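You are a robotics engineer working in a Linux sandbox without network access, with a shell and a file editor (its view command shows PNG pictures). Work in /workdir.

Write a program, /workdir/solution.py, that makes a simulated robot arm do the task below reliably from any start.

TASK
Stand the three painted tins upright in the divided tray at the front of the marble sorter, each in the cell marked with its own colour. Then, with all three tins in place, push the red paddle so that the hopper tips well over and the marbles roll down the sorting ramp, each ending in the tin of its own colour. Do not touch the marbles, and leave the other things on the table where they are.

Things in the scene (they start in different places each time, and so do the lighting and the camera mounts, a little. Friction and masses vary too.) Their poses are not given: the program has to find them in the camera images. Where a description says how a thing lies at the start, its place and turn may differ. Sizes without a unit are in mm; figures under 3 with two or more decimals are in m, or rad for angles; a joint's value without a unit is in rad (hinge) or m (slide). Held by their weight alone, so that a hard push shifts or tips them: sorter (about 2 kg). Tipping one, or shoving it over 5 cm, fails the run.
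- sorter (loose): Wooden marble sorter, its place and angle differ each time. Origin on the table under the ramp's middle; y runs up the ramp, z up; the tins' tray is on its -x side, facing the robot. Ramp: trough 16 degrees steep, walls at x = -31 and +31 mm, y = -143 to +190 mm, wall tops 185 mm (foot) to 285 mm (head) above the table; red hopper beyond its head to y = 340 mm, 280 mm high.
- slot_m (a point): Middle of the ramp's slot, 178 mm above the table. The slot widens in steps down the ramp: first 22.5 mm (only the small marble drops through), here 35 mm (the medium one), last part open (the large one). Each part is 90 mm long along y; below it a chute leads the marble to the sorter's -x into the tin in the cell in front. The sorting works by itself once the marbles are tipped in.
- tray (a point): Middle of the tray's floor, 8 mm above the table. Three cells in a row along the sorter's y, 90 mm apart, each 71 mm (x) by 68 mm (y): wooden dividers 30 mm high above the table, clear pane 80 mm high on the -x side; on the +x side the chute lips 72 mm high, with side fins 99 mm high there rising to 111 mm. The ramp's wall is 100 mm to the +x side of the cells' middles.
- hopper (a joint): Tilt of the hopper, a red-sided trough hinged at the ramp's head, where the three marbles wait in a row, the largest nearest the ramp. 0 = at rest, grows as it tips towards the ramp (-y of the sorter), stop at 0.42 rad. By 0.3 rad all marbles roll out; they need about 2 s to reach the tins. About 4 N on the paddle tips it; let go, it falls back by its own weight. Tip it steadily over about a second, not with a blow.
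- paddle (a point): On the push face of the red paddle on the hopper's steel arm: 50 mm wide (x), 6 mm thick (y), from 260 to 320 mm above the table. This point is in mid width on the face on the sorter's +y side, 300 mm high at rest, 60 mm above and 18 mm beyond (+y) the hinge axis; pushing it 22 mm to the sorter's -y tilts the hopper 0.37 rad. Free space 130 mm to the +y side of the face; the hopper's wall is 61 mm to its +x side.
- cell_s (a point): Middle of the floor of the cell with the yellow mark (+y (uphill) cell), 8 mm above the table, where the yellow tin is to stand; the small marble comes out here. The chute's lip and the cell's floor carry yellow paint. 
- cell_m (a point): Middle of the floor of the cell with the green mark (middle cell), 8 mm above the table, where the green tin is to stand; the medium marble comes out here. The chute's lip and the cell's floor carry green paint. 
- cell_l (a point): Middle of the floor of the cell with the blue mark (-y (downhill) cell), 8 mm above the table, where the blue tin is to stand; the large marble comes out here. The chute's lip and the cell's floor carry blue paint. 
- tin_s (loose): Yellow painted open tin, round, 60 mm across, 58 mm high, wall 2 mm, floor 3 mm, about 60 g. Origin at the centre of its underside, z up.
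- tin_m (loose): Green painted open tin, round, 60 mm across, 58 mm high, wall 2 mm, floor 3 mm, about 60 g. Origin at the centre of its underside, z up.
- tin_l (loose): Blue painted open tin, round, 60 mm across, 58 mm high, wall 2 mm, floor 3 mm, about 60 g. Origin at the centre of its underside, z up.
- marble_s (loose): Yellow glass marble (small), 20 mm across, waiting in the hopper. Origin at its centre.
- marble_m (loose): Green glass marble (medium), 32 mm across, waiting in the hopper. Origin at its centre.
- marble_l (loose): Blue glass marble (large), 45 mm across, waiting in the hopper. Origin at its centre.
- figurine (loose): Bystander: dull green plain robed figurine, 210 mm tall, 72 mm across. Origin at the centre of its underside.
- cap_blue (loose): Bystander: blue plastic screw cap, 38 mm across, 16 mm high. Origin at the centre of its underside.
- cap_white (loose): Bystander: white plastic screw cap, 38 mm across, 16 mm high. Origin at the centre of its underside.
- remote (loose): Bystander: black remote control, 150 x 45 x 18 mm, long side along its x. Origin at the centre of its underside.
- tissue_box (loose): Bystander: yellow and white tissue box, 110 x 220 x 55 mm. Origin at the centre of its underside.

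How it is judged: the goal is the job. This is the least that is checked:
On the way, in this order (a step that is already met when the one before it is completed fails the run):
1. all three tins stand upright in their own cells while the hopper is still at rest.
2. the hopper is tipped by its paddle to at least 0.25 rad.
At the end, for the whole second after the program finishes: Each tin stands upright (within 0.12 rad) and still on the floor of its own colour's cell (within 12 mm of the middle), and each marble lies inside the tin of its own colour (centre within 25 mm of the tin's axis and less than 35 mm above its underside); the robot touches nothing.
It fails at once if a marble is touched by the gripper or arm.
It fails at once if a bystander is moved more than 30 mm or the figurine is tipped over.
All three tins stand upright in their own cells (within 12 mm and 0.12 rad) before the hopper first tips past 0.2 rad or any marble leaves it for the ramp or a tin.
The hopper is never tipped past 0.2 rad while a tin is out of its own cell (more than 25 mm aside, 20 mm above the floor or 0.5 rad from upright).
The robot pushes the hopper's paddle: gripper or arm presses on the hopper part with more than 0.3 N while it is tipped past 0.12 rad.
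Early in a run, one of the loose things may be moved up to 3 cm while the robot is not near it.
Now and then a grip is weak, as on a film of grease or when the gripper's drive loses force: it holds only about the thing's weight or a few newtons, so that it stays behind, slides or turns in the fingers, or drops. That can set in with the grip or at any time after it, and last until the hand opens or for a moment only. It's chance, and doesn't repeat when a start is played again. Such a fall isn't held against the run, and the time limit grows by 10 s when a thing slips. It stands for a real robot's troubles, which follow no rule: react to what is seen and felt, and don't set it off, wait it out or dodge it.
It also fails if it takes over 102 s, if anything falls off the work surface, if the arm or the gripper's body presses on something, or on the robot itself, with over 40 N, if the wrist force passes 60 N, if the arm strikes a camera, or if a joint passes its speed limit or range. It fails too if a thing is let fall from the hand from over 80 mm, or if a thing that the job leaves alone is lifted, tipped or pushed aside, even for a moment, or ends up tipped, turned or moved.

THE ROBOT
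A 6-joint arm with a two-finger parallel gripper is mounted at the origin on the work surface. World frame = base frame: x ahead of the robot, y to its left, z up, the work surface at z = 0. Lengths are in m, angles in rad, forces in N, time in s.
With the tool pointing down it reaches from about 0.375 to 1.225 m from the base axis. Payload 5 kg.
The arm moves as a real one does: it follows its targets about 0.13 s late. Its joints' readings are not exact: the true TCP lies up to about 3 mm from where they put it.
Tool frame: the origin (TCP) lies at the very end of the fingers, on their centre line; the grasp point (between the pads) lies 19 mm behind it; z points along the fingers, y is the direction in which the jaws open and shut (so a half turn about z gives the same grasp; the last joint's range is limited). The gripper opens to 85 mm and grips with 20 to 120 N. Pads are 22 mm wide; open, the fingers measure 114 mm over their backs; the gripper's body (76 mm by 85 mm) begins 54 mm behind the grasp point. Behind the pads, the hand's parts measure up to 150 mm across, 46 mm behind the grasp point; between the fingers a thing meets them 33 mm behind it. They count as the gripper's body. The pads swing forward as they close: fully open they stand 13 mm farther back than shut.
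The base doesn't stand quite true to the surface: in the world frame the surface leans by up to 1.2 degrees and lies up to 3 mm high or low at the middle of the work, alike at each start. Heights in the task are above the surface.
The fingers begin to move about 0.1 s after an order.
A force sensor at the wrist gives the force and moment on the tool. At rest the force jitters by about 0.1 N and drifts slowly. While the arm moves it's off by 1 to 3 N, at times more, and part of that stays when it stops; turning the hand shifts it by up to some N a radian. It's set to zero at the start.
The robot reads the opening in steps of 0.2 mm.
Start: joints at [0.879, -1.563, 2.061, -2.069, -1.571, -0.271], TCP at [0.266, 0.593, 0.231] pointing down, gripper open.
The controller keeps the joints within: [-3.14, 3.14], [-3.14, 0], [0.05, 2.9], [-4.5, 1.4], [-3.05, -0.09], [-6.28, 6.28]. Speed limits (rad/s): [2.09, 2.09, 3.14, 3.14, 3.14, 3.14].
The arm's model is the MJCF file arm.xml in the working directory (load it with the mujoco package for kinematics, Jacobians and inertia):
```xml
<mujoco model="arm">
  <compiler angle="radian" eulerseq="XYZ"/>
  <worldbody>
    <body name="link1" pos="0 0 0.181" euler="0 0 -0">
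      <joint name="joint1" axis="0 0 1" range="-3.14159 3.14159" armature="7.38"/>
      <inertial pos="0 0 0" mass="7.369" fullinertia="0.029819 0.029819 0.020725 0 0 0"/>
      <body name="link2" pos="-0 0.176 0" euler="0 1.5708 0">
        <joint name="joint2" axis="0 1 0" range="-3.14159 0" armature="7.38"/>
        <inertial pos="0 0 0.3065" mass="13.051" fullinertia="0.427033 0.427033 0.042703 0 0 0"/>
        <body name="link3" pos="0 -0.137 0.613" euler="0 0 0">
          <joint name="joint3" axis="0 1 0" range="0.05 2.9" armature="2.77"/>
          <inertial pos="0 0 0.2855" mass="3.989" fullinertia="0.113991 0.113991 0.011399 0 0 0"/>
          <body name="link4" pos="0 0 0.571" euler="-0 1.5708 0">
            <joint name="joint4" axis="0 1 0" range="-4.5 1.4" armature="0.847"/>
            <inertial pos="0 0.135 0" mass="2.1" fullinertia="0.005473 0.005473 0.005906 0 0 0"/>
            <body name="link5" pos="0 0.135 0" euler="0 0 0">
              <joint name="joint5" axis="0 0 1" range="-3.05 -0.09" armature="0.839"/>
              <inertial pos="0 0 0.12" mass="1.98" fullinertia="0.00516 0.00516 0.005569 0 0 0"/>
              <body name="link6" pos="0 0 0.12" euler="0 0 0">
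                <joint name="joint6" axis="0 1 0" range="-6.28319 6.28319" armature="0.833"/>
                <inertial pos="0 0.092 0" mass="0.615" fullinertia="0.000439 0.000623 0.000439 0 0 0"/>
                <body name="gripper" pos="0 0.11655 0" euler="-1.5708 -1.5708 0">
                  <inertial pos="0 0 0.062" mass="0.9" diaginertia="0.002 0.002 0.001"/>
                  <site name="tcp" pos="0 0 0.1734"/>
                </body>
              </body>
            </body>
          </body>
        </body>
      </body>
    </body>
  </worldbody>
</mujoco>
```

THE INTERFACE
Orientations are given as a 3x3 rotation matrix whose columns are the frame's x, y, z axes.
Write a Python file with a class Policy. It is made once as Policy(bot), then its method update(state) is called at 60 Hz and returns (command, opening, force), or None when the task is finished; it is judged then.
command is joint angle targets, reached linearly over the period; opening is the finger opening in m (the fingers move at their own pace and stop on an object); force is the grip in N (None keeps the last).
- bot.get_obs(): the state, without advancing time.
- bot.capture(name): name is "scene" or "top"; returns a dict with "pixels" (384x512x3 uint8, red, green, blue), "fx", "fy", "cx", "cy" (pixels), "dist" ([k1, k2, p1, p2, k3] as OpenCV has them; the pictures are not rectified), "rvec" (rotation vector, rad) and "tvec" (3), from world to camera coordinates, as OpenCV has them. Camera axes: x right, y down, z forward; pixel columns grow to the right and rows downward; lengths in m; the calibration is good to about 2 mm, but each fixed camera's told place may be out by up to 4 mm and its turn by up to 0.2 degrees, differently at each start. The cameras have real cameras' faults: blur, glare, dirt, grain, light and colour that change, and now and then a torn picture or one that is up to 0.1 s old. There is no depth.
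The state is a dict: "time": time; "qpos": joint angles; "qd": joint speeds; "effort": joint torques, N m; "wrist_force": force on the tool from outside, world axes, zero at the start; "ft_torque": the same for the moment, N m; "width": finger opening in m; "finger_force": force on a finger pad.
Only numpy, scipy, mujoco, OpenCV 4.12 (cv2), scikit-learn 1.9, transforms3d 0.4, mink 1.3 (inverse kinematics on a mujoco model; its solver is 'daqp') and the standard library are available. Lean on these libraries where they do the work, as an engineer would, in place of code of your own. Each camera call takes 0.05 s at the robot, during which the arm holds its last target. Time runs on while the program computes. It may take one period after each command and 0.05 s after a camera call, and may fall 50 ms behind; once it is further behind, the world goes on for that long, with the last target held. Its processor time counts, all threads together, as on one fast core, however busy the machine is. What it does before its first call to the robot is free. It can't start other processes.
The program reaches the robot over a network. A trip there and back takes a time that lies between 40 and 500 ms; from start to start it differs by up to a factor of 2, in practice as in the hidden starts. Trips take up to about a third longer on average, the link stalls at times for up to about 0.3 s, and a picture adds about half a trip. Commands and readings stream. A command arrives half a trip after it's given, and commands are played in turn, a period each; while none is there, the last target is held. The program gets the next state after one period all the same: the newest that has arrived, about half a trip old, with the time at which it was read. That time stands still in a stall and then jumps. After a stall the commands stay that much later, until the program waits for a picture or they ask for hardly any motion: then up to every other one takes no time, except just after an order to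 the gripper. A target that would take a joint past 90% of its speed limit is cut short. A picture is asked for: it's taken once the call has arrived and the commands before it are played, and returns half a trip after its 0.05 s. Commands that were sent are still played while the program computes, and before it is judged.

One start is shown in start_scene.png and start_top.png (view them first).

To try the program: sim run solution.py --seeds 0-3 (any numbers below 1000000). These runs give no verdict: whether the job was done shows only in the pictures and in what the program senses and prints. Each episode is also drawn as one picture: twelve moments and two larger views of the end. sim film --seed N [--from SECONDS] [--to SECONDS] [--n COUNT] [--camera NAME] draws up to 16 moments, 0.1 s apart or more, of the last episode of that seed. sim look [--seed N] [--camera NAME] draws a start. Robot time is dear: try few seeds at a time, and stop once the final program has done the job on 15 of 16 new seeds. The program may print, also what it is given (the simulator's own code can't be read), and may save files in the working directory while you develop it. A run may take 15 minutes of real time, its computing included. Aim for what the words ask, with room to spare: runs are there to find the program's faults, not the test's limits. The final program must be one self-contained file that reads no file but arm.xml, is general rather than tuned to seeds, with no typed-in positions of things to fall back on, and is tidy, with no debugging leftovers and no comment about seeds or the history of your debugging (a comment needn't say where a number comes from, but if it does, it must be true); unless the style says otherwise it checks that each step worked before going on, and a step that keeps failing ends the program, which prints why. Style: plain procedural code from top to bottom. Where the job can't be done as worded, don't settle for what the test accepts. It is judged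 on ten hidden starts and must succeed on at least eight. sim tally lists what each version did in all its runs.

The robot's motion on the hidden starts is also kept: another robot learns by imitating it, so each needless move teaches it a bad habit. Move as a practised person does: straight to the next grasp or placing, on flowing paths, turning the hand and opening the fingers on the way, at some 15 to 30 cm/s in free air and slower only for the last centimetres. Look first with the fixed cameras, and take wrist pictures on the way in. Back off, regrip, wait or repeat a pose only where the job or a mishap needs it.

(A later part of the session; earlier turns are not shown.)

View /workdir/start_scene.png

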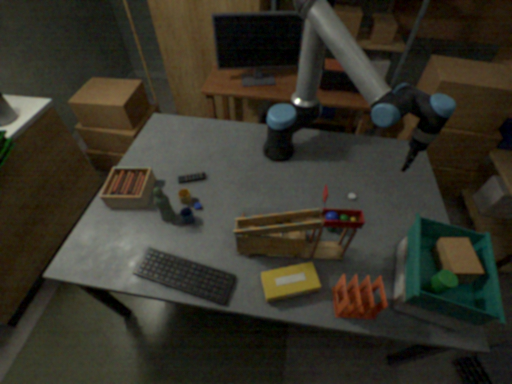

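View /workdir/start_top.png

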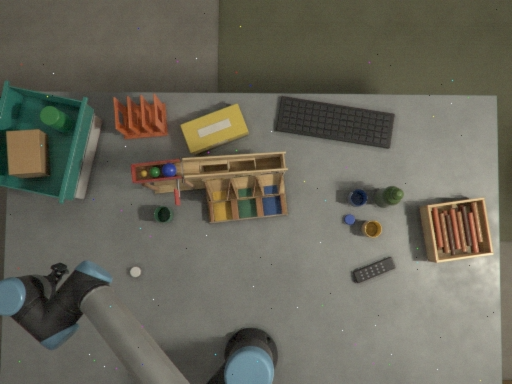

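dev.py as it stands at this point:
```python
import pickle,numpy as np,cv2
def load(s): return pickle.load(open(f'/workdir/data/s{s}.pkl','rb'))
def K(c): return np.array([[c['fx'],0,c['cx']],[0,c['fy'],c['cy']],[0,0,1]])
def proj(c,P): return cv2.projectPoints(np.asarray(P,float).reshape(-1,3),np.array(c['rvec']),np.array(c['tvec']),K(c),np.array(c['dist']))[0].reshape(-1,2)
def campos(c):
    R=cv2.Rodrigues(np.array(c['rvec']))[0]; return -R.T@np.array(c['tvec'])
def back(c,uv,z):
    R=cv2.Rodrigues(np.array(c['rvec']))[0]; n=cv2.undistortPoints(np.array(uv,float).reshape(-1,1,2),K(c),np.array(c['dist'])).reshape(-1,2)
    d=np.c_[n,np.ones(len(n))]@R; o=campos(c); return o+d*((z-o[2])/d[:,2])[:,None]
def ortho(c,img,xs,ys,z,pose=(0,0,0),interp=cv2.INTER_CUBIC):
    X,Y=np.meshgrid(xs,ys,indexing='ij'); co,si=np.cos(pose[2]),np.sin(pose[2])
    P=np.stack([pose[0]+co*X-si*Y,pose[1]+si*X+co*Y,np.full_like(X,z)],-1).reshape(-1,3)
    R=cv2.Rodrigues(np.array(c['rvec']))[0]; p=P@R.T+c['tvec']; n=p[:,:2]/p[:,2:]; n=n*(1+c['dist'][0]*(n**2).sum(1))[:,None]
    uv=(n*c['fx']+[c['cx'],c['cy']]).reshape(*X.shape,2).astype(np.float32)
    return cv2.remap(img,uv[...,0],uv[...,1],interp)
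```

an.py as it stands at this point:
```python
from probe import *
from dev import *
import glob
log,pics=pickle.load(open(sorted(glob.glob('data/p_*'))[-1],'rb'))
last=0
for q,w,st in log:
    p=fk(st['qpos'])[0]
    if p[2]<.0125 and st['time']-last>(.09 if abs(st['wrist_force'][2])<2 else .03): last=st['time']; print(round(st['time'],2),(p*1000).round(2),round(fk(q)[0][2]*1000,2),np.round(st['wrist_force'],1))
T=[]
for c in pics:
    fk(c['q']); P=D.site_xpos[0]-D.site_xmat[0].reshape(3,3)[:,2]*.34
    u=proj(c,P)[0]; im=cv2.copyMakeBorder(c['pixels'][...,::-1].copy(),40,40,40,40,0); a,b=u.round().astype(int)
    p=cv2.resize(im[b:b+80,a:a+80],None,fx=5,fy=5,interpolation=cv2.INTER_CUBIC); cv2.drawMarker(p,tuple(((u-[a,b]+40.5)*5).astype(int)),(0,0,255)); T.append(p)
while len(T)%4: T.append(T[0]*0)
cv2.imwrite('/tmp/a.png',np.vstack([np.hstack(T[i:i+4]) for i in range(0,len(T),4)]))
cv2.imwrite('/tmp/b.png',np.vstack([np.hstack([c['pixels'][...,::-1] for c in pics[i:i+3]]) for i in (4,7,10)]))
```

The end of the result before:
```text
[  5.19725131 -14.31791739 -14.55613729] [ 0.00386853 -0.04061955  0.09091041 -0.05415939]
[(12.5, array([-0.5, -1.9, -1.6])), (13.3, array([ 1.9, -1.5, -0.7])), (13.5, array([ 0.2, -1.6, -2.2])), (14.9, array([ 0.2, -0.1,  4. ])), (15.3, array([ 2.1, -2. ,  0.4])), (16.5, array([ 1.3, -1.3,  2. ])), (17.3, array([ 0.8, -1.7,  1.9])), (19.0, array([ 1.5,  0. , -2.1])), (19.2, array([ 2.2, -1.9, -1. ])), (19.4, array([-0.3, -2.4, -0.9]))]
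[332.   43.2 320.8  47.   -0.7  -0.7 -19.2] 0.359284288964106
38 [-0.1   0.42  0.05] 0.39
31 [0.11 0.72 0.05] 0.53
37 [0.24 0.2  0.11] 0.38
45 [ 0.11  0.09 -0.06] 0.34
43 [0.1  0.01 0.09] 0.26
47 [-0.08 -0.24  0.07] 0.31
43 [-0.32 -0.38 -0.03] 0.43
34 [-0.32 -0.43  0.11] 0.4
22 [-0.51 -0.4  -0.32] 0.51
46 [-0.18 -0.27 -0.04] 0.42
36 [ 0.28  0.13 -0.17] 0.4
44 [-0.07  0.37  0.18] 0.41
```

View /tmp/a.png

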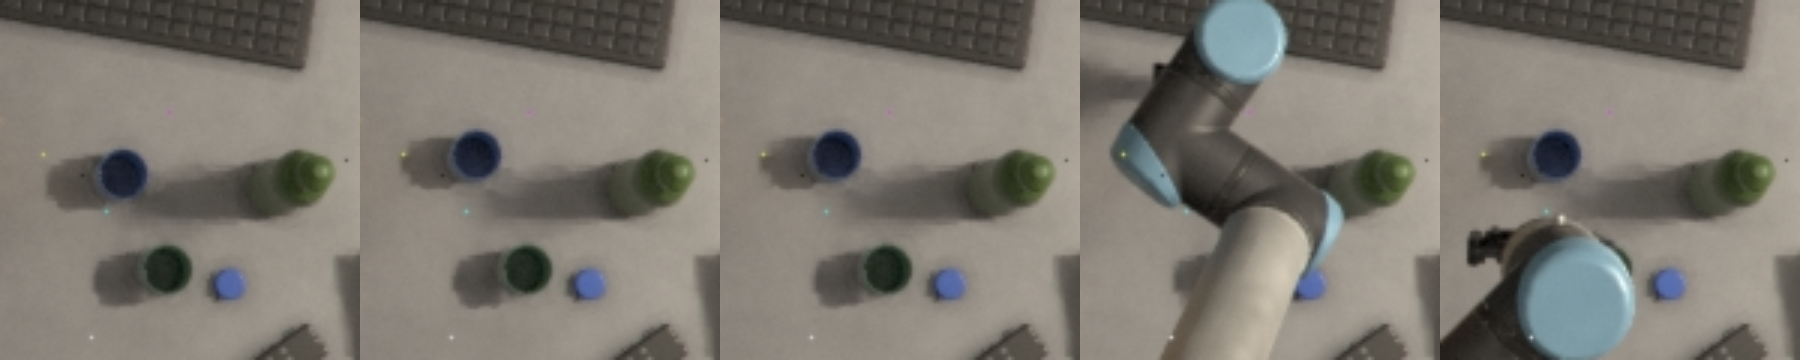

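```bash
cd /workdir; cat > vis.py <<'E'
import cv2,numpy as np,pickle
from types import SimpleNamespace
from scipy.spatial.transform import Rotation
from scipy.optimize import least_squares,minimize
from scipy.ndimage import map_coordinates
cv2.setNumThreads(1)
TABLE_R=Rotation.from_rotvec([-0.01456,0.01432,0]).as_matrix(); TABLE_P=np.array([0,0,.0052])
def load(s): return pickle.load(open(f'/workdir/data/s{s}.pkl','rb'))
STEP=.004
GX,GY=np.arange(.2,.85,STEP),np.arange(-.62,.6,STEP)
GRID=np.stack(np.meshgrid(GX,GY,indexing='ij'),-1)
def mkview(c):
    R=cv2.Rodrigues(np.asarray(c['rvec'],float))[0]
    v=SimpleNamespace(R=R@TABLE_R,eye=TABLE_R.T@(-R.T@c['tvec']-TABLE_P),f=np.array([c['fx'],c['fy']]),c=np.array([c['cx'],c['cy']]),k=c['dist'][0])
    im=c['pixels'].astype(np.float32)
    v.rgb=im/np.median(sample(im,project(v,at(GRID[::4,::4],0))),(0,1)); return v
def at(xy,z): xy=np.asarray(xy,float); return np.concatenate([xy,np.broadcast_to(z,xy.shape[:-1])[...,None]],-1)
def project(v,P):
    p=(P-v.eye)@v.R.T; n=p[...,:2]/p[...,2:]; return n*(1+v.k*(n*n).sum(-1,keepdims=True))*v.f+v.c
def sample(im,uv,i=cv2.INTER_LINEAR): return cv2.remap(im,uv.astype(np.float32),None,i,borderMode=cv2.BORDER_REPLICATE)
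def place(pose,P):
    c,s=np.cos(pose[2]),np.sin(pose[2]); return np.asarray(P)@np.array([[c,s,0],[-s,c,0],[0,0,1]])+[pose[0],pose[1],0]
def tints(rgb):
    r,g,b=cv2.split(rgb); l=(r+g+b)/3+.15
    return dict(blue=(b-np.maximum(r,g))/l,green=(g-np.maximum(r,b))/l,red=(r-2*g+b)/l,warm=(r-b)/l)
def coarse(v):
    lo=tints(cv2.blur(sample(v.rgb,project(v,at(GRID,.03))),(3,3))); hi=tints(cv2.blur(sample(v.rgb,project(v,at(GRID,.28))),(3,3)))
    marks=[(lo['blue'],.25,[(-.131+a,-.09+b) for a in(-.02,.02) for b in(-.02,.02)]),(lo['green'],.15,[(-.131+a,b) for a in(-.02,.02) for b in(-.02,.02)]),
      (lo['warm'],.3,[(-.131+a,b) for a in(-.02,.02) for b in(-.045,.045,.09)]),(hi['red'],.4,[(a,b) for a in(-.028,.028) for b in(.22,.27,.32)])]
    best=(-1,)
    marks=[(np.pad(np.clip(m/c,0,1),100),p) for m,c,p in marks]; H,W=GRID.shape[:2]
    for yaw in np.arange(-.6,.61,.04):
        S=0
        for m,p in marks:
            for i,j in np.round(place((0,0,yaw),at(p,0))[:,:2]/STEP).astype(int)+100: S=S+m[i:i+H,j:j+W]
        k=np.unravel_index(S.argmax(),S.shape)
        if S[k]>best[0]: best=(S[k],np.r_[GRID[k],yaw])
    return best
E
cat > t1.py <<'E'
from vis import *
import time
ys=np.arange(.37,-.17,-.001); xs=np.arange(.06,-.2,-.001); G=np.stack(np.meshgrid(xs,ys,indexing='ij'),-1)
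V=[];P=[]
for s in range(24):
    v=mkview(load(s)[0]); t=time.process_time(); sc,p=coarse(v); print(s,round(sc,1),p.round(3),round(time.process_time()-t,3)); V.append(v);P.append(p)
# align to the mean appearance over a rough height map
Z=np.where(G[...,0]<-.092,.025,np.where(G[...,0]<-.04,.08,np.clip(.185+(G[...,1]+.143)*.3,.185,.28))); Z[(G[...,1]>.15)&(G[...,0]<-.04)]=.29
W=((G[...,0]>-.175)&(abs(G[...,1])<.14)&(G[...,0]<-.05))|((abs(G[...,0])<.04)&(abs(G[...,0])>.02)&(G[...,1]>-.15)&(G[...,1]<.35))
F=[]
for v in V:
    t=tints(v.rgb); F.append(np.dstack([t['blue'],t['green'],t['red'],t['warm']*.5]))
g=at(G,Z)[::2,::2]; w=W[::2,::2]
for it in range(4):
    mean=np.mean([sample(f,project(v,place(p,g))) for f,v,p in zip(F,V,P)],0)[w]; mean-=mean.mean(0)
    for i in range(24):
        def cost(p):
            a=sample(F[i],project(V[i],place(p,g)))[w]; a=a-a.mean(0); return -(a*mean).sum()/np.linalg.norm(a)
        P[i]=minimize(cost,P[i],method='Nelder-Mead',options=dict(initial_simplex=P[i]+np.r_[np.zeros((1,3)),np.diag([.003,.003,.02])],xatol=1e-4,fatol=1e-3)).x
pickle.dump(P,open('data/P0.pk','wb'))
E
python t1.py; cat > t2.py <<'E'
from vis import *
import sys
P=pickle.load(open(sys.argv[1],'rb')); V=[mkview(load(s)[0]) for s in range(24)]
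def mean(z,x0,x1,y0,y1,st=.0004):
    ys=np.arange(y0,y1,-st); xs=np.arange(x0,x1,-st); G=np.stack(np.meshgrid(xs,ys,indexing='ij'),-1)
    Z=z(G) if callable(z) else z
    m=np.mean([sample(v.rgb,project(v,place(p,at(G,Z))),cv2.INTER_CUBIC) for v,p in zip(V,P)],0)
    m=np.clip(m[...,::-1]*150,0,255).astype(np.uint8).copy()
    for y in np.arange(-.2,.4,.02):
        u=int(round((y0-y)/st)); cv2.line(m,(u,0),(u,8),(255,255,255)); cv2.putText(m,f'{y*1000:.0f}',(u-12,20),0,.4,(255,255,255))
    for x in np.arange(-.2,.1,.01):
        u=int(round((x0-x)/st)); cv2.line(m,(0,u),(8,u),(255,255,255)); cv2.putText(m,f'{x*1000:.0f}',(10,u+4),0,.4,(255,255,255))
    return m
a=mean(.02,-.08,-.19,.37,-.17); b=mean(.075,-.04,-.19,.37,-.17); c=mean(lambda G:np.clip(.185+(G[...,1]+.143)*.3,.185,.28),.05,-.14,.37,-.17)
cv2.imwrite('/tmp/a.png',np.vstack([a,b,c]))
E
python t2.py data/P0.pk
```

View /tmp/a.png

```text
0 16.6 [ 0.564 -0.012 -0.16 ] 0.028
1 17.1 [0.584 0.108 0.12 ] 0.027
2 18.3 [ 0.624 -0.012 -0.12 ] 0.026
3 18.0 [0.648 0.02  0.04 ] 0.027
4 18.6 [0.56 0.12 0.04] 0.027
5 16.9 [ 0.58  0.04 -0.08] 0.026
6 16.9 [ 0.604  0.02  -0.04 ] 0.027
7 18.2 [ 0.636  0.032 -0.08 ] 0.027
8 18.2 [ 0.596 -0.024  0.08 ] 0.028
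9 18.2 [0.644 0.04  0.08 ] 0.027
10 17.5 [ 0.596  0.008 -0.12 ] 0.027
11 13.7 [ 0.584 -0.016 -0.12 ] 0.027
12 18.5 [ 0.636 -0.028 -0.12 ] 0.027
13 17.5 [ 0.616  0.044 -0.08 ] 0.026
14 16.9 [0.644 0.012 0.12 ] 0.026
15 17.7 [ 0.6   -0.016  0.   ] 0.025
16 17.6 [ 0.596 -0.068 -0.04 ] 0.026
17 17.2 [0.6   0.028 0.   ] 0.025
18 17.9 [ 0.608  0.02  -0.12 ] 0.025
19 17.1 [ 0.604 -0.036 -0.12 ] 0.025
20 17.3 [ 0.584 -0.052  0.   ] 0.025
21 17.7 [0.632 0.02  0.08 ] 0.026
22 13.7 [ 0.604 -0.016  0.04 ] 0.025
23 17.7 [ 0.608 -0.072 -0.12 ] 0.025
```

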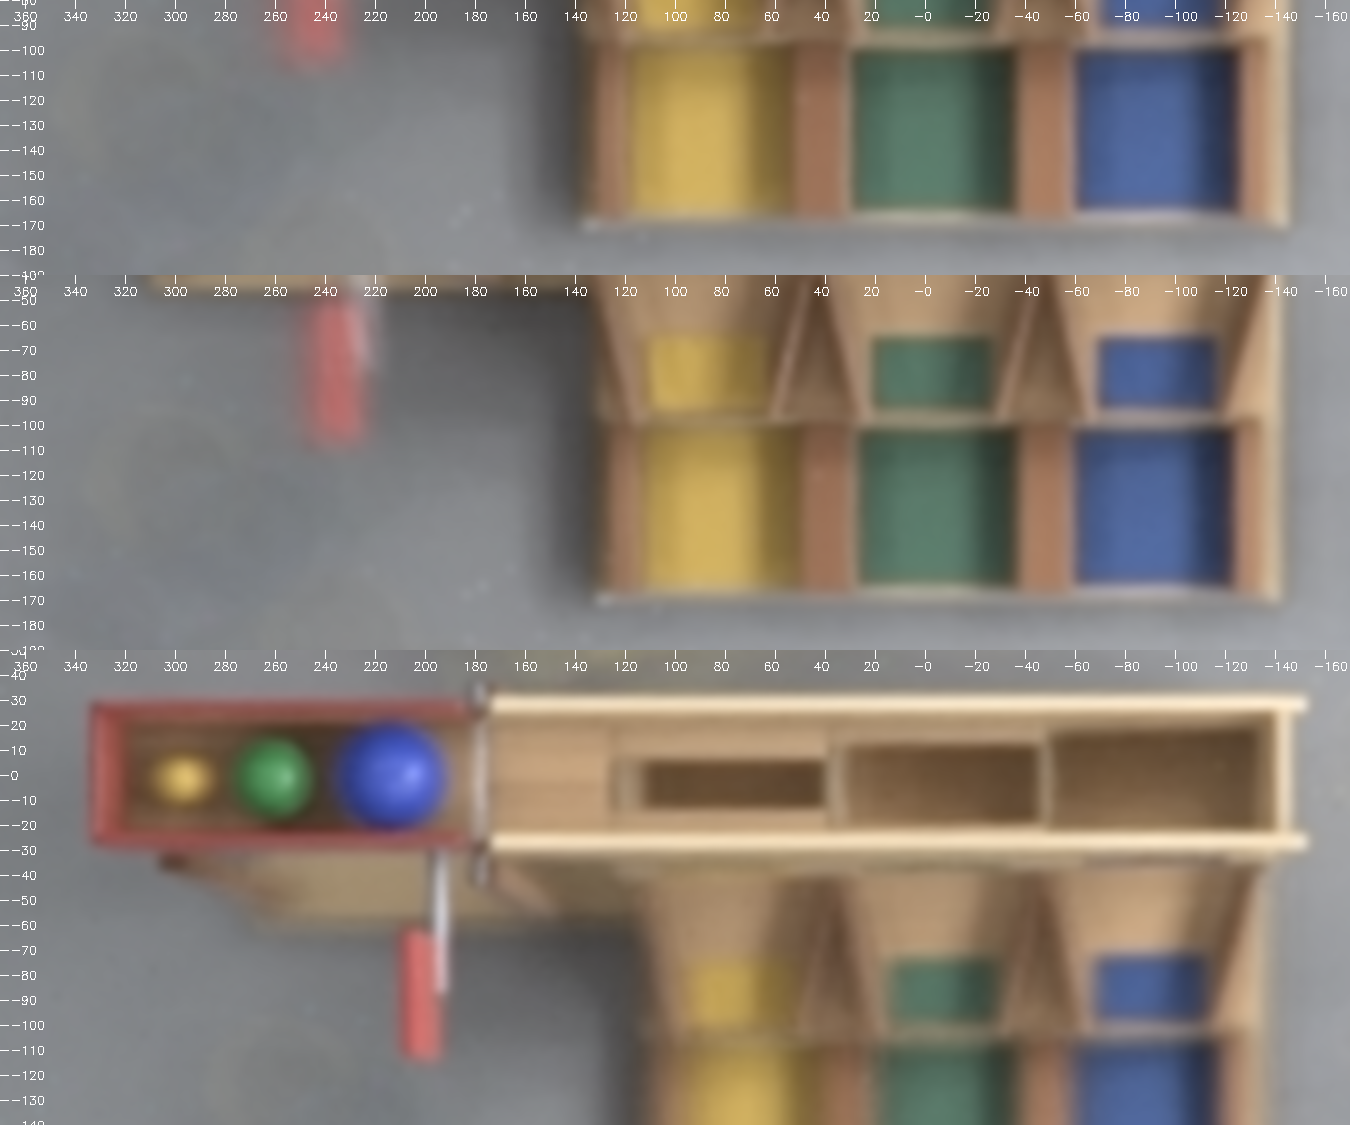

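```bash
cd /workdir; cat >> vis.py <<'E'

def edge_shift(v,img,points,normals,reach):
    steps=np.arange(-reach-.002,reach+.0021,.0005)
    prof=sample(img,project(v,points[:,None]+steps[:,None]*at(normals,0)[:,None]),cv2.INTER_CUBIC)
    fall=prof[:,:-8]-prof[:,8:]
    return steps[4:-4][fall.argmax(1)],fall.max(1)
def rail(y): return .185+(y+.143)*.3
EDGES=[]
for y in (0,-.09):
    for s in (-1,1):
        EDGES+=[('warm',(-.158,y+s*.033,.019),(-.107,y+s*.033,.019),(0,-s)),('warm',(-.089,y+s*.0245,.074),(-.070,y+s*.0245,.076),(0,-s))]
    EDGES+=[('warm',(-.0645,y-.018,.077),(-.0645,y+.018,.077),(-1,0)),('warm',(-.1005,y-.025,.072),(-.1005,y+.025,.072),(-1,0))]
EDGES+=[('warm',(.031,-.135,rail(-.135)),(.031,.16,rail(.16)),(1,0)),('red',(.029,.2,.28),(.029,.32,.28),(1,0)),('red',(-.029,.22,.24),(-.029,.32,.24),(-1,0)),('red',(-.022,.337,.28),(.022,.337,.28),(0,1)),
 ('red',(-.108,.207,.32),(-.068,.207,.32),(0,1)),('warm',(-.155,.124,.03),(-.107,.124,.03),(0,1))][:5]
EP=[];EN=[];EK=[];EI=[]
for i,(k,a,b,n) in enumerate(EDGES):
    c=min(14,int(np.linalg.norm(np.subtract(a,b))/.005)+1); EP+=list(np.linspace(a,b,c)); EN+=[n]*c; EK+=[k]*c; EI+=[i]*c
EP,EN,EK,EI=map(np.array,(EP,EN,EK,EI))
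def fine(v,pose):
    t=tints(cv2.GaussianBlur(v.rgb,(0,0),.6)); pose=pose.copy()
    for reach in (.008,.004,.004):
        P=place(pose,EP); N=place((0,0,pose[2]),at(EN,0))[:,:2]; d=np.zeros(len(P)); g=d.copy()
        for k in ('warm','red'): d[EK==k],g[EK==k]=edge_shift(v,t[k],P[EK==k],N[EK==k],reach)
        A=np.c_[N,EP[:,0]*EN[:,1]-EP[:,1]*EN[:,0]]; ok=g>.03
        r=least_squares(lambda x:(A@x-d)[ok]*1000,np.zeros(3),jac=lambda x:A[ok]*1000,loss='cauchy',f_scale=1.,x_scale=[1,1,5]); pose+=r.x
    return pose,d-A@r.x,g
k=np.arange(-12,13)*STEP; KX,KY=np.meshgrid(k,k,indexing='ij'); KR=np.hypot(KX,KY); KA=np.arctan2(KY,KX)
def norm(a): return (a/a.sum()).astype(np.float32)
RING=norm(np.exp(-((KR-.029)/.003)**2)); DISC=norm(KR<.027); AROUND=norm((KR>.038)&(KR<.047))
OPP=np.array([[1/3,1/3,1/3],[1,-1,0],[.5,.5,-1]],np.float32)
def tinmaps(v):
    o=sample(cv2.GaussianBlur(v.rgb,(0,0),.6),project(v,at(GRID,.058)))@OPP.T
    gx,gy=cv2.Sobel(o,-1,0,1),cv2.Sobel(o,-1,1,0); e=(gx*gx+gy*gy).sum(2); e=e+np.median(e)
    ring=cv2.filter2D((gx*gx-gy*gy).sum(2)/e,-1,RING*np.cos(2*KA))+cv2.filter2D(2*(gx*gy).sum(2)/e,-1,RING*np.sin(2*KA))
    return ring,o
def tinfit(v,xy,lw=.6):
    u,w=np.round(project(v,at(xy,.03))).astype(int); U,W=np.meshgrid(np.arange(u-14,u+15),np.arange(w-14,w+15))
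    n=(np.stack([U,W],-1).reshape(-1,2)-v.c)/v.f; n=n/(1+v.k*(n*n).sum(1,keepdims=True)); ray=at(n,1)@v.R; ray=ray[:,:2]/ray[:,2:]
    pl=lambda z:v.eye[:2]+ray*(z-v.eye[2])
    keep=np.linalg.norm(pl(.03)-xy,axis=1)<.044; ray=ray[keep]
    Y=(v.rgb[W,U].reshape(-1,3)[keep]@OPP.T)*[lw,1,1]
    d=pl(.03)-xy; a=np.arctan2(d[:,1],d[:,0]); sect=np.maximum(0,1-abs((a[:,None]-np.arange(10)*np.pi/5+np.pi)%(2*np.pi)-np.pi)/(np.pi/5))
    lin=np.c_[np.ones(len(a)),d/.03]
    top,bot,mid=pl(.058),pl(0.),pl(.03)
    def res(x):
        disc=lambda p,r:1/(1+np.exp((np.linalg.norm(p-x/1000,axis=1)-r)/.0012))
        rim,mouth=disc(top,.030),disc(top,.028); body=np.maximum(rim,np.maximum(disc(bot,.03),disc(mid,.03))); floor=np.minimum(mouth,disc(bot,.028))
        A=np.c_[(1-body)[:,None]*sect,body-rim,rim-mouth,mouth-floor,floor[:,None]*lin]
        return (Y-A@np.linalg.solve(A.T@A+.01*np.eye(A.shape[1]),A.T@Y)).ravel()
    r=least_squares(res,np.array(xy)*1000,diff_step=None,xtol=1e-4,ftol=1e-4,max_nfev=12)
    return r.x/1000
E
cat > t3.py <<'E'
from vis import *
import time
from scipy.ndimage import maximum_filter
P=[];Rs=[];Gs=[]
for s in range(24):
    D=load(s); v,v2=mkview(D[0]),mkview(D[1]); p0=coarse(v)[1]; t=time.process_time(); p,r,g=fine(v,p0); t=time.process_time()-t; p2=fine(v2,p0)[0]
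    print(s,p.round(3),((p2-p)*1000).round(1),round((abs(r)<.0015).mean(),2),round(t,3)); P.append(p)
    Rs.append([np.median(r[EI==i])*1000 for i in range(len(EDGES))]); Gs.append([np.median(g[EI==i]) for i in range(len(EDGES))])
    ring,o=tinmaps(v); loc=(at(GRID,0)-[*p[:2],0])@Rotation.from_euler('z',p[2]).as_matrix()
    ring[((loc[...,0]>-.18)&(loc[...,0]<.05)&(abs(loc[...,1])<.15))|((abs(loc[...,0])<.06)&(loc[...,1]>0)&(loc[...,1]<.42))]=0
    pk=np.argwhere((ring==maximum_filter(ring,9))&(ring>.2)); pk=sorted(pk,key=lambda k:-ring[tuple(k)])[:5]
    ins=cv2.filter2D(o,-1,DISC)
    for i,j in pk:
        if min(i,j)<12 or i>len(GX)-13 or j>len(GY)-13: print('     edge',ring[i,j]); continue
        pa=o[i-12:i+13,j-12:j+13][AROUND>0]; bg=np.median(pa[:,1:]/pa[:,:1],0); c=ins[i,j,1:]-bg*ins[i,j,0]
        x=GRID[i,j]; t=time.process_time(); a=tinfit(v,x); t=time.process_time()-t; a=tinfit(v,a); b=tinfit(v2,a); c2=tinfit(v,a,.2)
        print('     ',x.round(3),'ring %.2f hue %4.0f sat %.3f lum %.2f'%(ring[i,j],np.degrees(np.arctan2(c[1],c[0])),np.hypot(*c),ins[i,j,0]/np.median(pa[:,0])),((a-x)*1000).round(1),((b-a)*1000).round(1),((c2-a)*1000).round(1),round(t,3))
for i,e in enumerate(EDGES): print(e,np.median(Rs,0)[i].round(1),np.std(Rs,0)[i].round(1),np.median(Gs,0)[i].round(2))
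pickle.dump(P,open('data/P1.pk','wb'))
E
OMP_NUM_THREADS=1 python t3.py
```

```text
0 [ 0.568 -0.012 -0.159] [-0.  -1.5  1.1] 0.54 0.012
      [ 0.408 -0.372] ring 0.95 hue   68 sat 0.515 lum 0.61 [-1.4  1. ] [-0.  0.] [ 0.  -0.1] 0.009
      [ 0.568 -0.328] ring 0.90 hue -104 sat 0.204 lum 0.57 [ 2.6 -2.6] [ 0. -0.] [ 0.8 -0. ] 0.007
      [0.46  0.268] ring 0.87 hue  176 sat 0.028 lum 0.80 [ 3.3 -2.2] [ 0. -0.] [ 1.4 -7.1] 0.011
      [ 0.556 -0.46 ] ring 0.78 hue  123 sat 0.110 lum 0.43 [ 2.7 -3.6] [ 0.4 -0.3] [ 1.5 -6. ] 0.015
      [0.38  0.428] ring 0.74 hue   42 sat 0.034 lum 1.16 [-5.3  1.9] [-0.  0.] [ 0.5 -0.4] 0.011
1 [0.585 0.104 0.118] [0.1 0.2 0.3] 0.54 0.009
      [ 0.484 -0.24 ] ring 0.94 hue   76 sat 0.545 lum 0.78 [-3.   1.7] [-0. -0.] [ 0.5 -0.2] 0.007
      [0.404 0.376] ring 0.91 hue -110 sat 0.247 lum 0.57 [-2.1 -0.4] [ 0. -0.] [ 0.5 -0.2] 0.005
      [ 0.468 -0.388] ring 0.86 hue  173 sat 0.124 lum 0.45 [0.4 1.8] [0. 0.] [0.1 0.3] 0.004
      [ 0.56  -0.312] ring 0.85 hue -106 sat 0.351 lum 0.87 [ 6.5 -0.6] [ 0. -0.] [0.3 0.1] 0.009
      [0.34 0.46] ring 0.68 hue  127 sat 0.035 lum 1.17 [-2.6  6.6] [ 0. -0.] [-0.5  0.5] 0.008
2 [ 0.622 -0.014 -0.139] [ 0.1 -0.6  0.5] 0.52 0.008
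      [ 0.5  -0.38] ring 0.91 hue -103 sat 0.184 lum 0.30 [ 0.7 -0.4] [-0. -0.] [-0.  -0.2] 0.004
      [ 0.604 -0.244] ring 0.88 hue   63 sat 0.474 lum 0.61 [ 2.9 -2.4] [0.  0.2] [ 0.3 -0.3] 0.005
      [0.408 0.196] ring 0.85 hue  163 sat 0.100 lum 0.38 [-1.   5.6] [-0.  -0.1] [ 0.3 -0.2] 0.008
      [ 0.448 -0.432] ring 0.71 hue -103 sat 0.329 lum 0.79 [ 3.7 -6.8] [ 3.4 -4.2] [ 5.2 -6.4] 0.012
      [ 0.34  -0.388] ring 0.66 hue   65 sat 0.018 lum 0.57 [ 4.4 -5. ] [0.4 0.5] [-0.7 -0.7] 0.009
3 [0.642 0.016 0.008] [-0.2  0.  -0.4] 0.58 0.009
      [ 0.412 -0.328] ring 0.96 hue   62 sat 0.497 lum 0.53 [-1.2 -0.7] [-0.  0.] [-0.  -0.2] 0.007
      [ 0.504 -0.216] ring 0.95 hue -105 sat 0.216 lum 0.36 [1.5 1.8] [ 0.  -0.1] [ 0.5 -0.7] 0.004
      [0.508 0.28 ] ring 0.92 hue  167 sat 0.121 lum 0.44 [3.6 0.1] [-0. -0.] [ 0.7 -1. ] 0.006
      [ 0.544 -0.488] ring 0.77 hue  120 sat 0.129 lum 0.44 [ 1.7 -6.4] [ 0.4 -0.8] [-0.3 -5.3] 0.009
      [0.364 0.388] ring 0.72 hue   84 sat 0.047 lum 1.11 [ 3.  -1.1] [0. 0.] [-0.8 -0.1] 0.005
4 [0.553 0.116 0.007] [-0.7 -0.2 -2.6] 0.51 0.01
      [ 0.48  -0.188] ring 0.96 hue   65 sat 0.519 lum 0.57 [-0.8  0.2] [-0. -0.] [ 0.1 -0.2] 0.005
      [0.332 0.36 ] ring 0.92 hue -109 sat 0.236 lum 0.43 [-0.2  0.6] [0.  0.1] [-0.4  0.2] 0.004
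      [ 0.332 -0.292] ring 0.92 hue  162 sat 0.073 lum 0.38 [-0.3  0.2] [-0.1  0.1] [ 0.1 -0.1] 0.003
      [ 0.492 -0.4  ] ring 0.88 hue -104 sat 0.311 lum 0.78 [ 0.2 -4. ] [-0. -0.] [ 1.7 -0.8] 0.009
      [0.352 0.48 ] ring 0.73 hue   45 sat 0.031 lum 1.13 [1.7 1.5] [-0.  -0.1] [-0.3 -0.1] 0.005
5 [ 0.581  0.036 -0.078] [-0.1 -0.5  0.2] 0.5 0.01
      [ 0.352 -0.256] ring 0.96 hue -106 sat 0.231 lum 0.43 [-1.2  0.8] [-0. -0.] [-0.1 -0. ] 0.004
      [ 0.576 -0.356] ring 0.94 hue   73 sat 0.509 lum 0.71 [-0.  -1.3] [ 0. -0.] [ 0.2 -0.1] 0.004
      [ 0.512 -0.416] ring 0.85 hue -105 sat 0.322 lum 0.85 [ 4.  -6.9] [ 7. -2.] [ 7.4 -2.4] 0.009
      [0.408 0.34 ] ring 0.84 hue  178 sat 0.099 lum 0.54 [-1.6 -1.2] [-0. -0.] [0.2 0.4] 0.005
      [0.328 0.424] ring 0.79 hue   71 sat 0.025 lum 1.17 [0.2 3.6] [-0.  0.] [-0.4 -0.1] 0.008
6 [ 0.601  0.019 -0.047] [ 0.1 -0.6 -0.6] 0.56 0.008
      [ 0.492 -0.184] ring 0.93 hue   65 sat 0.526 lum 0.61 [-1.6 -1.8] [-0.2 -0. ] [ 0.  -0.2] 0.005
      [0.296 0.324] ring 0.92 hue -103 sat 0.229 lum 0.36 [-1.3  0.7] [-0.2  0.1] [0.1 0.8] 0.004
      [ 0.492 -0.3  ] ring 0.81 hue  164 sat 0.108 lum 0.46 [-1.9 -2.5] [-0.4 -0.3] [ 0.  -0.1] 0.004
      [ 0.596 -0.428] ring 0.68 hue  125 sat 0.173 lum 0.44 [-0.5 -4.2] [-0.7 -0.4] [ 1.8 -0.9] 0.008
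      [ 0.324 -0.416] ring 0.67 hue   79 sat 0.009 lum 0.53 [-0.5 -4.2] [ 0.3 -0.2] [-0.2 -0.5] 0.009
7 [ 0.63   0.03  -0.098] [0.  0.1 0.9] 0.55 0.008
      [0.432 0.244] ring 0.95 hue   68 sat 0.497 lum 0.68 [ 1.5 -0.1] [-0. -0.] [-0.1 -0.2] 0.005
      [ 0.496 -0.332] ring 0.95 hue  163 sat 0.090 lum 0.33 [-0.3  2.3] [ 0. -0.] [0.1 0.1] 0.004
      [ 0.608 -0.276] ring 0.91 hue -107 sat 0.207 lum 0.41 [-0.6  0.7] [-0. -0.] [-0.1 -0. ] 0.003
      [ 0.48 -0.4 ] ring 0.88 hue -104 sat 0.336 lum 0.80 [ 4.6 -1.5] [ 3.1 -1.5] [ 5.7 -4.3] 0.009
      [ 0.604 -0.48 ] ring 0.77 hue  121 sat 0.145 lum 0.39 [ 3.6 -4. ] [ 1.3 -2. ] [ 1.9 -6.2] 0.008
8 [ 0.594 -0.025  0.069] [ 0.1 -0.   0.7] 0.6 0.007
      [ 0.388 -0.248] ring 0.95 hue   68 sat 0.586 lum 0.61 [-0.6 -0.5] [ 0.  -0.1] [ 0.1 -0.1] 0.004
      [0.384 0.296] ring 0.94 hue -109 sat 0.219 lum 0.38 [-1.1  0.7] [-0. -0.] [0.  0.2] 0.003
      [ 0.56  -0.388] ring 0.79 hue  163 sat 0.092 lum 0.56 [ 0.3 -0.4] [0. 0.] [0.5 0.4] 0.003
      [ 0.552 -0.504] ring 0.75 hue  115 sat 0.143 lum 0.37 [ 0.6 -1.2] [-0.  0.] [ 0.5 -5.1] 0.006
      [ 0.368 -0.348] ring 0.74 hue   53 sat 0.025 lum 0.55 [ 3.9 -5.2] [ 0.4 -0.8] [ 0.1 -1.4] 0.009
9 [0.642 0.037 0.061] [ 0.1 -0.  -0.2] 0.46 0.008
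      [ 0.464 -0.392] ring 0.92 hue -103 sat 0.175 lum 0.41 [2.2 2.3] [0. 0.] [-0.4  0.2] 0.005
      [ 0.48  -0.244] ring 0.92 hue   65 sat 0.416 lum 0.61 [-0.9  0.8] [ 0.1 -0. ] [ 0.2 -0. ] 0.004
      [0.328 0.356] ring 0.86 hue -177 sat 0.113 lum 0.45 [ 0.3 -1.1] [ 0.2 -0.1] [0.3 0.4] 0.004
      [ 0.488 -0.336] ring 0.63 hue   10 sat 0.012 lum 0.59 [-1.6 -0.1] [-0.4 -0.7] [1.3 3.3] 0.004
      [ 0.332 -0.424] ring 0.62 hue   59 sat 0.025 lum 0.64 [-0.9 -1. ] [0.1 0.3] [-0.2  0. ] 0.005
10 [ 0.595  0.007 -0.124] [-0.   0.1 -0.4] 0.48 0.009
      [ 0.332 -0.332] ring 0.93 hue -106 sat 0.247 lum 0.36 [-1.2 -1.5] [ 0. -0.] [0.4 0. ] 0.005
      [0.512 0.332] ring 0.92 hue   74 sat 0.502 lum 0.84 [-0.7 -1.8] [-0. -0.] [ 0.  -0.2] 0.005
      [ 0.6   -0.332] ring 0.91 hue  168 sat 0.104 lum 0.50 [-0.1 -1.5] [-0. -0.] [-0.1  0.2] 0.005
      [ 0.472 -0.4  ] ring 0.88 hue -105 sat 0.309 lum 0.81 [-5.9 -6.8] [-1.3 -2.8] [-2.1 -4.4] 0.01
      [ 0.572 -0.504] ring 0.75 hue  121 sat 0.147 lum 0.41 [ 2.6 -5.3] [ 0.2 -1.1] [ 0.1 -4. ] 0.009
11 [ 0.578 -0.023 -0.155] [-0.1  0.1  0.5] 0.59 0.009
      [0.32  0.328] ring 0.93 hue -100 sat 0.179 lum 0.63 [-0.4 -1.8] [ 0.1 -0. ] [-0.5  0.2] 0.004
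      [ 0.448 -0.208] ring 0.90 hue   48 sat 0.188 lum 0.69 [0.7 0.5] [-0.1  0.1] [ 0.  -0.2] 0.004
      [ 0.476 -0.436] ring 0.83 hue -103 sat 0.248 lum 0.81 [-2.9 -4.3] [-2.2 -2. ] [-4.4 -7. ] 0.009
      [ 0.34  -0.404] ring 0.76 hue -169 sat 0.040 lum 0.59 [ 2.3 -4.9] [ 0.2 -0. ] [0.  0.1] 0.005
      [ 0.352 -0.352] ring 0.73 hue  106 sat 0.019 lum 0.71 [-1.4 -3.2] [-0.1 -0.9] [0.2 2.7] 0.007
12 [ 0.639 -0.028 -0.114] [0.2 1.7 0.7] 0.46 0.009
      [ 0.372 -0.244] ring 0.96 hue   65 sat 0.535 lum 0.60 [-0.7 -0.2] [-0.   0.1] [ 0.1 -0.3] 0.004
      [0.356 0.344] ring 0.95 hue -107 sat 0.189 lum 0.36 [-1.5  0.3] [-0.  0.] [0. 0.] 0.004
      [ 0.592 -0.324] ring 0.90 hue  168 sat 0.098 lum 0.37 [ 3.3 -1.7] [ 0. -0.] [0.1 0.4] 0.005
      [ 0.524 -0.408] ring 0.87 hue -103 sat 0.301 lum 0.76 [ 3.3 -6.7] [ 0. -0.] [ 0.7 -1.1] 0.009
      [0.332 0.436] ring 0.77 hue   45 sat 0.024 lum 1.15 [1.4 4. ] [0. 0.] [-0.3 -0.2] 0.006
13 [ 0.612  0.043 -0.086] [0.3 0.5 0.7] 0.55 0.01
      [0.376 0.288] ring 0.91 hue -106 sat 0.178 lum 0.43 [-1.7  2.2] [ 0.  -0.1] [0.2 0.6] 0.005
      [ 0.396 -0.256] ring 0.90 hue   60 sat 0.316 lum 0.63 [ 0.8 -2.4] [ 0. -0.] [-0.2 -0.3] 0.005
      [ 0.568 -0.36 ] ring 0.80 hue  174 sat 0.094 lum 0.66 [-1.5 -2.8] [ 0.  -0.1] [-0.3  0.1] 0.005
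      [ 0.444 -0.4  ] ring 0.74 hue -102 sat 0.280 lum 0.83 [ 5.4 -7.5] [ 0.8 -1.9] [ 1.4 -3. ] 0.009
      [ 0.332 -0.392] ring 0.66 hue   -5 sat 0.013 lum 0.65 [ 2.  -1.3] [-0.  -0.2] [-0.5 -0. ] 0.006
14 [0.639 0.007 0.092] [-0.1 -0.2 -0.1] 0.54 0.009
      [ 0.472 -0.248] ring 0.95 hue   63 sat 0.424 lum 0.69 [-1.6 -0.5] [-0.1  0. ] [ 0.2 -0.1] 0.005
      [ 0.564 -0.38 ] ring 0.91 hue -108 sat 0.243 lum 0.59 [ 0.8 -2.7] [-0.2 -0.2] [-0.1 -0.1] 0.005
      [ 0.48  -0.384] ring 0.78 hue -105 sat 0.358 lum 0.86 [ 5.2 -3.9] [ 3.9 -3.7] [ 4.5 -4.7] 0.009
      [0.384 0.432] ring 0.69 hue  -89 sat 0.008 lum 1.15 [1.2 2.7] [-0.1 -0. ] [-0.5  0.3] 0.006
      [ 0.312 -0.372] ring 0.67 hue -110 sat 0.007 lum 0.64 [-1.3  0.9] [-0.7  0.3] [-0.3 -0.1] 0.005
15 [ 0.603 -0.017  0.004] [-0.   0.1  0. ] 0.45 0.009
      [ 0.452 -0.268] ring 0.96 hue   69 sat 0.541 lum 0.75 [ 0.8 -4.6] [ 0. -0.] [ 0.3 -0.3] 0.006
      [ 0.344 -0.38 ] ring 0.92 hue -105 sat 0.223 lum 0.44 [-0.2 -0.6] [-0.   0.1] [0.1 0.2] 0.003
      [ 0.476 -0.384] ring 0.86 hue -103 sat 0.380 lum 0.87 [ 8.4 -8.8] [ 0.1 -0.3] [ 0.2 -0.3] 0.01
      [0.384 0.312] ring 0.86 hue -180 sat 0.129 lum 0.48 [-0.5  2.2] [0.1 0.1] [0.3 0.4] 0.005
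      [0.316 0.384] ring 0.77 hue   -6 sat 0.036 lum 1.20 [-1.1  6.9] [-0.1  0. ] [-0.1 -0.2] 0.008
16 [ 0.593 -0.073 -0.062] [ 0.2  0.2 -0.1] 0.5 0.008
      [ 0.612 -0.276] ring 0.92 hue   62 sat 0.474 lum 0.60 [-0.2  0.5] [-0.1  0. ] [0. 0.] 0.005
      [ 0.332 -0.392] ring 0.92 hue -100 sat 0.250 lum 0.41 [2.6 0.1] [0.1 0.1] [-0.   0.3] 0.004
      [0.32  0.304] ring 0.87 hue  165 sat 0.114 lum 0.36 [0.9 3.9] [0.  0.1] [0.4 0.2] 0.006
      [ 0.548 -0.504] ring 0.69 hue   22 sat 0.029 lum 0.56 [-0.7 -3. ] [ 1.1 -4.4] [ 0.7 -4.7] 0.015
      [ 0.432 -0.356] ring 0.67 hue -101 sat 0.328 lum 0.81 [ 4.1 -6.6] [ 0.1 -0.7] [ 0.2 -0.3] 0.009
17 [ 0.595  0.027 -0.019] [0.1 0.1 0.1] 0.5 0.009
      [ 0.472 -0.224] ring 0.95 hue   65 sat 0.456 lum 0.53 [-0.4 -1.5] [0. 0.] [-0.  -0.2] 0.004
      [0.324 0.332] ring 0.94 hue -109 sat 0.206 lum 0.37 [-2.  1.] [0.  0.1] [-0.  0.] 0.004
      [ 0.348 -0.396] ring 0.84 hue -177 sat 0.037 lum 0.61 [0.5 1.1] [0.3 0.1] [-0.1  0.1] 0.003
      [ 0.58  -0.504] ring 0.75 hue  122 sat 0.137 lum 0.40 [ 1.2 -0.9] [ 0.2 -0.5] [ 2.7 -6.4] 0.006
      [ 0.264 -0.44 ] ring 0.71 hue   41 sat 0.015 lum 0.53 [-1.8  4. ] [-0.1 -0. ] [-0.5 -0.5] 0.006
18 [ 0.603  0.014 -0.145] [-0.2 -3.6  2.4] 0.56 0.011
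      [ 0.456 -0.392] ring 0.94 hue  173 sat 0.117 lum 0.37 [ 1.3 -0.5] [0. 0.] [-0.   0.3] 0.004
      [0.5   0.308] ring 0.93 hue -105 sat 0.218 lum 0.47 [-1.8 -0.5] [-0. -0.] [0.3 0. ] 0.004
      [ 0.54  -0.328] ring 0.92 hue   69 sat 0.533 lum 0.72 [ 0.9 -4.5] [ 0. -0.] [0.1 0. ] 0.006
      [ 0.38  -0.276] ring 0.90 hue -108 sat 0.349 lum 0.81 [ 4.8 -4.6] [ 1.1 -4. ] [ 1.4 -5. ] 0.016
      [0.416 0.448] ring 0.76 hue -108 sat 0.017 lum 1.14 [3.4 1.8] [-0. -0.] [0.4 1.1] 0.011
19 [ 0.6   -0.042 -0.14 ] [ 0.1 -0.1  0.6] 0.49 0.017
      [ 0.516 -0.248] ring 0.94 hue -104 sat 0.191 lum 0.40 [1.8 1.6] [0. 0.] [ 0. -0.] 0.006
      [0.356 0.292] ring 0.93 hue   66 sat 0.474 lum 0.70 [ 0.6 -1.6] [-0. -0.] [ 0.2 -0.2] 0.005
      [ 0.672 -0.22 ] ring 0.89 hue  179 sat 0.093 lum 0.42 [2.7 0.9] [-0. -0.] [0. 0.] 0.004
      [ 0.508 -0.364] ring 0.87 hue -102 sat 0.269 lum 0.84 [ 4.5 -3.3] [ 4.8 -3.4] [ 5.9 -4. ] 0.009
      [0.388 0.436] ring 0.75 hue   35 sat 0.030 lum 1.21 [-7.6  2.8] [-0.  0.] [ 0.5 -0.2] 0.009
20 [ 0.583 -0.057 -0.008] [ 0.  -0.1  0.3] 0.62 0.009
      [ 0.42 -0.38] ring 0.93 hue   69 sat 0.427 lum 0.58 [-1.2 -0.6] [ 0.  -0.1] [-0.1 -0.2] 0.004
      [0.356 0.384] ring 0.89 hue  177 sat 0.129 lum 0.45 [-2.3  1.8] [-0.7 -0. ] [-0.1  0.6] 0.005
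      [ 0.444 -0.516] ring 0.80 hue -107 sat 0.159 lum 0.42 [-0.8 -1.9] [0.3 0.1] [ 0.2 -0.2] 0.006
      [ 0.568 -0.492] ring 0.70 hue  127 sat 0.163 lum 0.48 [ 1.8 -0.3] [ 0.5 -0.4] [ 1.5 -7.1] 0.006
      [ 0.496 -0.42 ] ring 0.65 hue -105 sat 0.310 lum 0.93 [ 0.3 -4.8] [ 5.5 -4.2] [ 4.9 -3.5] 0.014
21 [0.626 0.015 0.045] [-0.1 -0.1 -0.1] 0.57 0.013
      [ 0.508 -0.228] ring 0.96 hue   64 sat 0.477 lum 0.58 [ 0.3 -1.7] [-0.  0.] [-0.  -0.2] 0.006
      [0.34  0.316] ring 0.95 hue -107 sat 0.275 lum 0.38 [-1.3  2.9] [-0.1  0. ] [-0.   0.2] 0.008
      [ 0.456 -0.332] ring 0.92 hue  164 sat 0.122 lum 0.34 [ 1.5 -0.7] [ 0. -0.] [0.2 0.6] 0.007
      [ 0.448 -0.4  ] ring 0.83 hue -102 sat 0.240 lum 0.80 [-1.8 -4.9] [-3.2 -1.7] [-5.6 -4.7] 0.015
      [0.364 0.448] ring 0.75 hue  146 sat 0.001 lum 1.10 [6.5 2.6] [0.  0.1] [-0.6  0.3] 0.015
22 [ 0.601 -0.013  0.028] [-0.2  0.3 -0.5] 0.5 0.014
      [ 0.52  -0.288] ring 0.93 hue  161 sat 0.099 lum 0.36 [-3.5  1. ] [-0.2  0.1] [0. 0.] 0.008
      [0.356 0.328] ring 0.89 hue   66 sat 0.619 lum 1.00 [ 2. -4.] [-0.1 -0. ] [ 0.1 -0.1] 0.01
      [ 0.376 -0.344] ring 0.76 hue -107 sat 0.092 lum 0.77 [-1.9  3.2] [ 0.4 -0.2] [ 0.8 -0.6] 0.009
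      [ 0.368 -0.492] ring 0.72 hue   62 sat 0.026 lum 0.60 [-7.4  1.5] [0.6 0.5] [-0.  -0.2] 0.016
      [ 0.292 -0.408] ring 0.69 hue   47 sat 0.019 lum 0.61 [ 4. -3.] [ 0.3 -0. ] [-0.1 -0.5] 0.012
23 [ 0.606 -0.075 -0.136] [0.1 0.2 0. ] 0.46 0.017
      [0.452 0.188] ring 0.96 hue   67 sat 0.532 lum 0.70 [-0.4  0.4] [0. 0.] [0.  0.1] 0.008
      [ 0.54 -0.36] ring 0.89 hue -106 sat 0.232 lum 0.51 [ 0.  -3.4] [ 0. -0.] [ 0.2 -0.1] 0.008
      [ 0.452 -0.352] ring 0.85 hue -103 sat 0.310 lum 0.86 [ -5.8 -10. ] [-0.  -0.7] [-0.2 -0.9] 0.016
      [ 0.392 -0.436] ring 0.74 hue -151 sat 0.029 lum 0.85 [-0.  -4.3] [-0.  0.] [0.7 0.3] 0.01
      [ 0.592 -0.5  ] ring 0.71 hue  121 sat 0.141 lum 0.41 [-0.  -0.1] [-0.1 -0.6] [ 2.6 -6.1] 0.003
('warm', (-0.158, -0.033, 0.019), (-0.107, -0.033, 0.019), (0, 1)) 0.9 1.1 0.2
('warm', (-0.089, -0.0245, 0.074), (-0.07, -0.0245, 0.076), (0, 1)) 1.1 1.1 0.18
('warm', (-0.158, 0.033, 0.019), (-0.107, 0.033, 0.019), (0, -1)) 2.9 1.6 0.16
('warm', (-0.089, 0.0245, 0.074), (-0.07, 0.0245, 0.076), (0, -1)) 3.6 1.4 0.16
('warm', (-0.0645, -0.018, 0.077), (-0.0645, 0.018, 0.077), (-1, 0)) 0.5 1.0 0.18
('warm', (-0.1005, -0.025, 0.072), (-0.1005, 0.025, 0.072), (-1, 0)) 1.8 0.9 0.13
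('warm', (-0.158, -0.123, 0.019), (-0.107, -0.123, 0.019), (0, 1)) 1.2 1.1 0.34
('warm', (-0.089, -0.11449999999999999, 0.074), (-0.07, -0.11449999999999999, 0.076), (0, 1)) 0.0 0.9 0.32
('warm', (-0.158, -0.056999999999999995, 0.019), (-0.107, -0.056999999999999995, 0.019), (0, -1)) 3.8 1.0 0.34
('warm', (-0.089, -0.0655, 0.074), (-0.07, -0.0655, 0.076), (0, -1)) 3.5 1.0 0.32
('warm', (-0.0645, -0.108, 0.077), (-0.0645, -0.072, 0.077), (-1, 0)) -2.0 0.8 0.33
('warm', (-0.1005, -0.11499999999999999, 0.072), (-0.1005, -0.065, 0.072), (-1, 0)) -0.4 0.5 0.27
('warm', (0.031, -0.135, 0.18739999999999998), (0.031, 0.16, 0.2759), (1, 0)) -2.4 2.3 0.12
('red', (0.029, 0.2, 0.28), (0.029, 0.32, 0.28), (1, 0)) 0.0 0.3 0.17
('red', (-0.029, 0.22, 0.24), (-0.029, 0.32, 0.24), (-1, 0)) -1.0 0.5 0.21
('red', (-0.022, 0.337, 0.28), (0.022, 0.337, 0.28), (0, 1)) 0.4 0.8 0.22
('red', (-0.108, 0.207, 0.32), (-0.068, 0.207, 0.32), (0, 1)) -1.9 0.9 0.31
```

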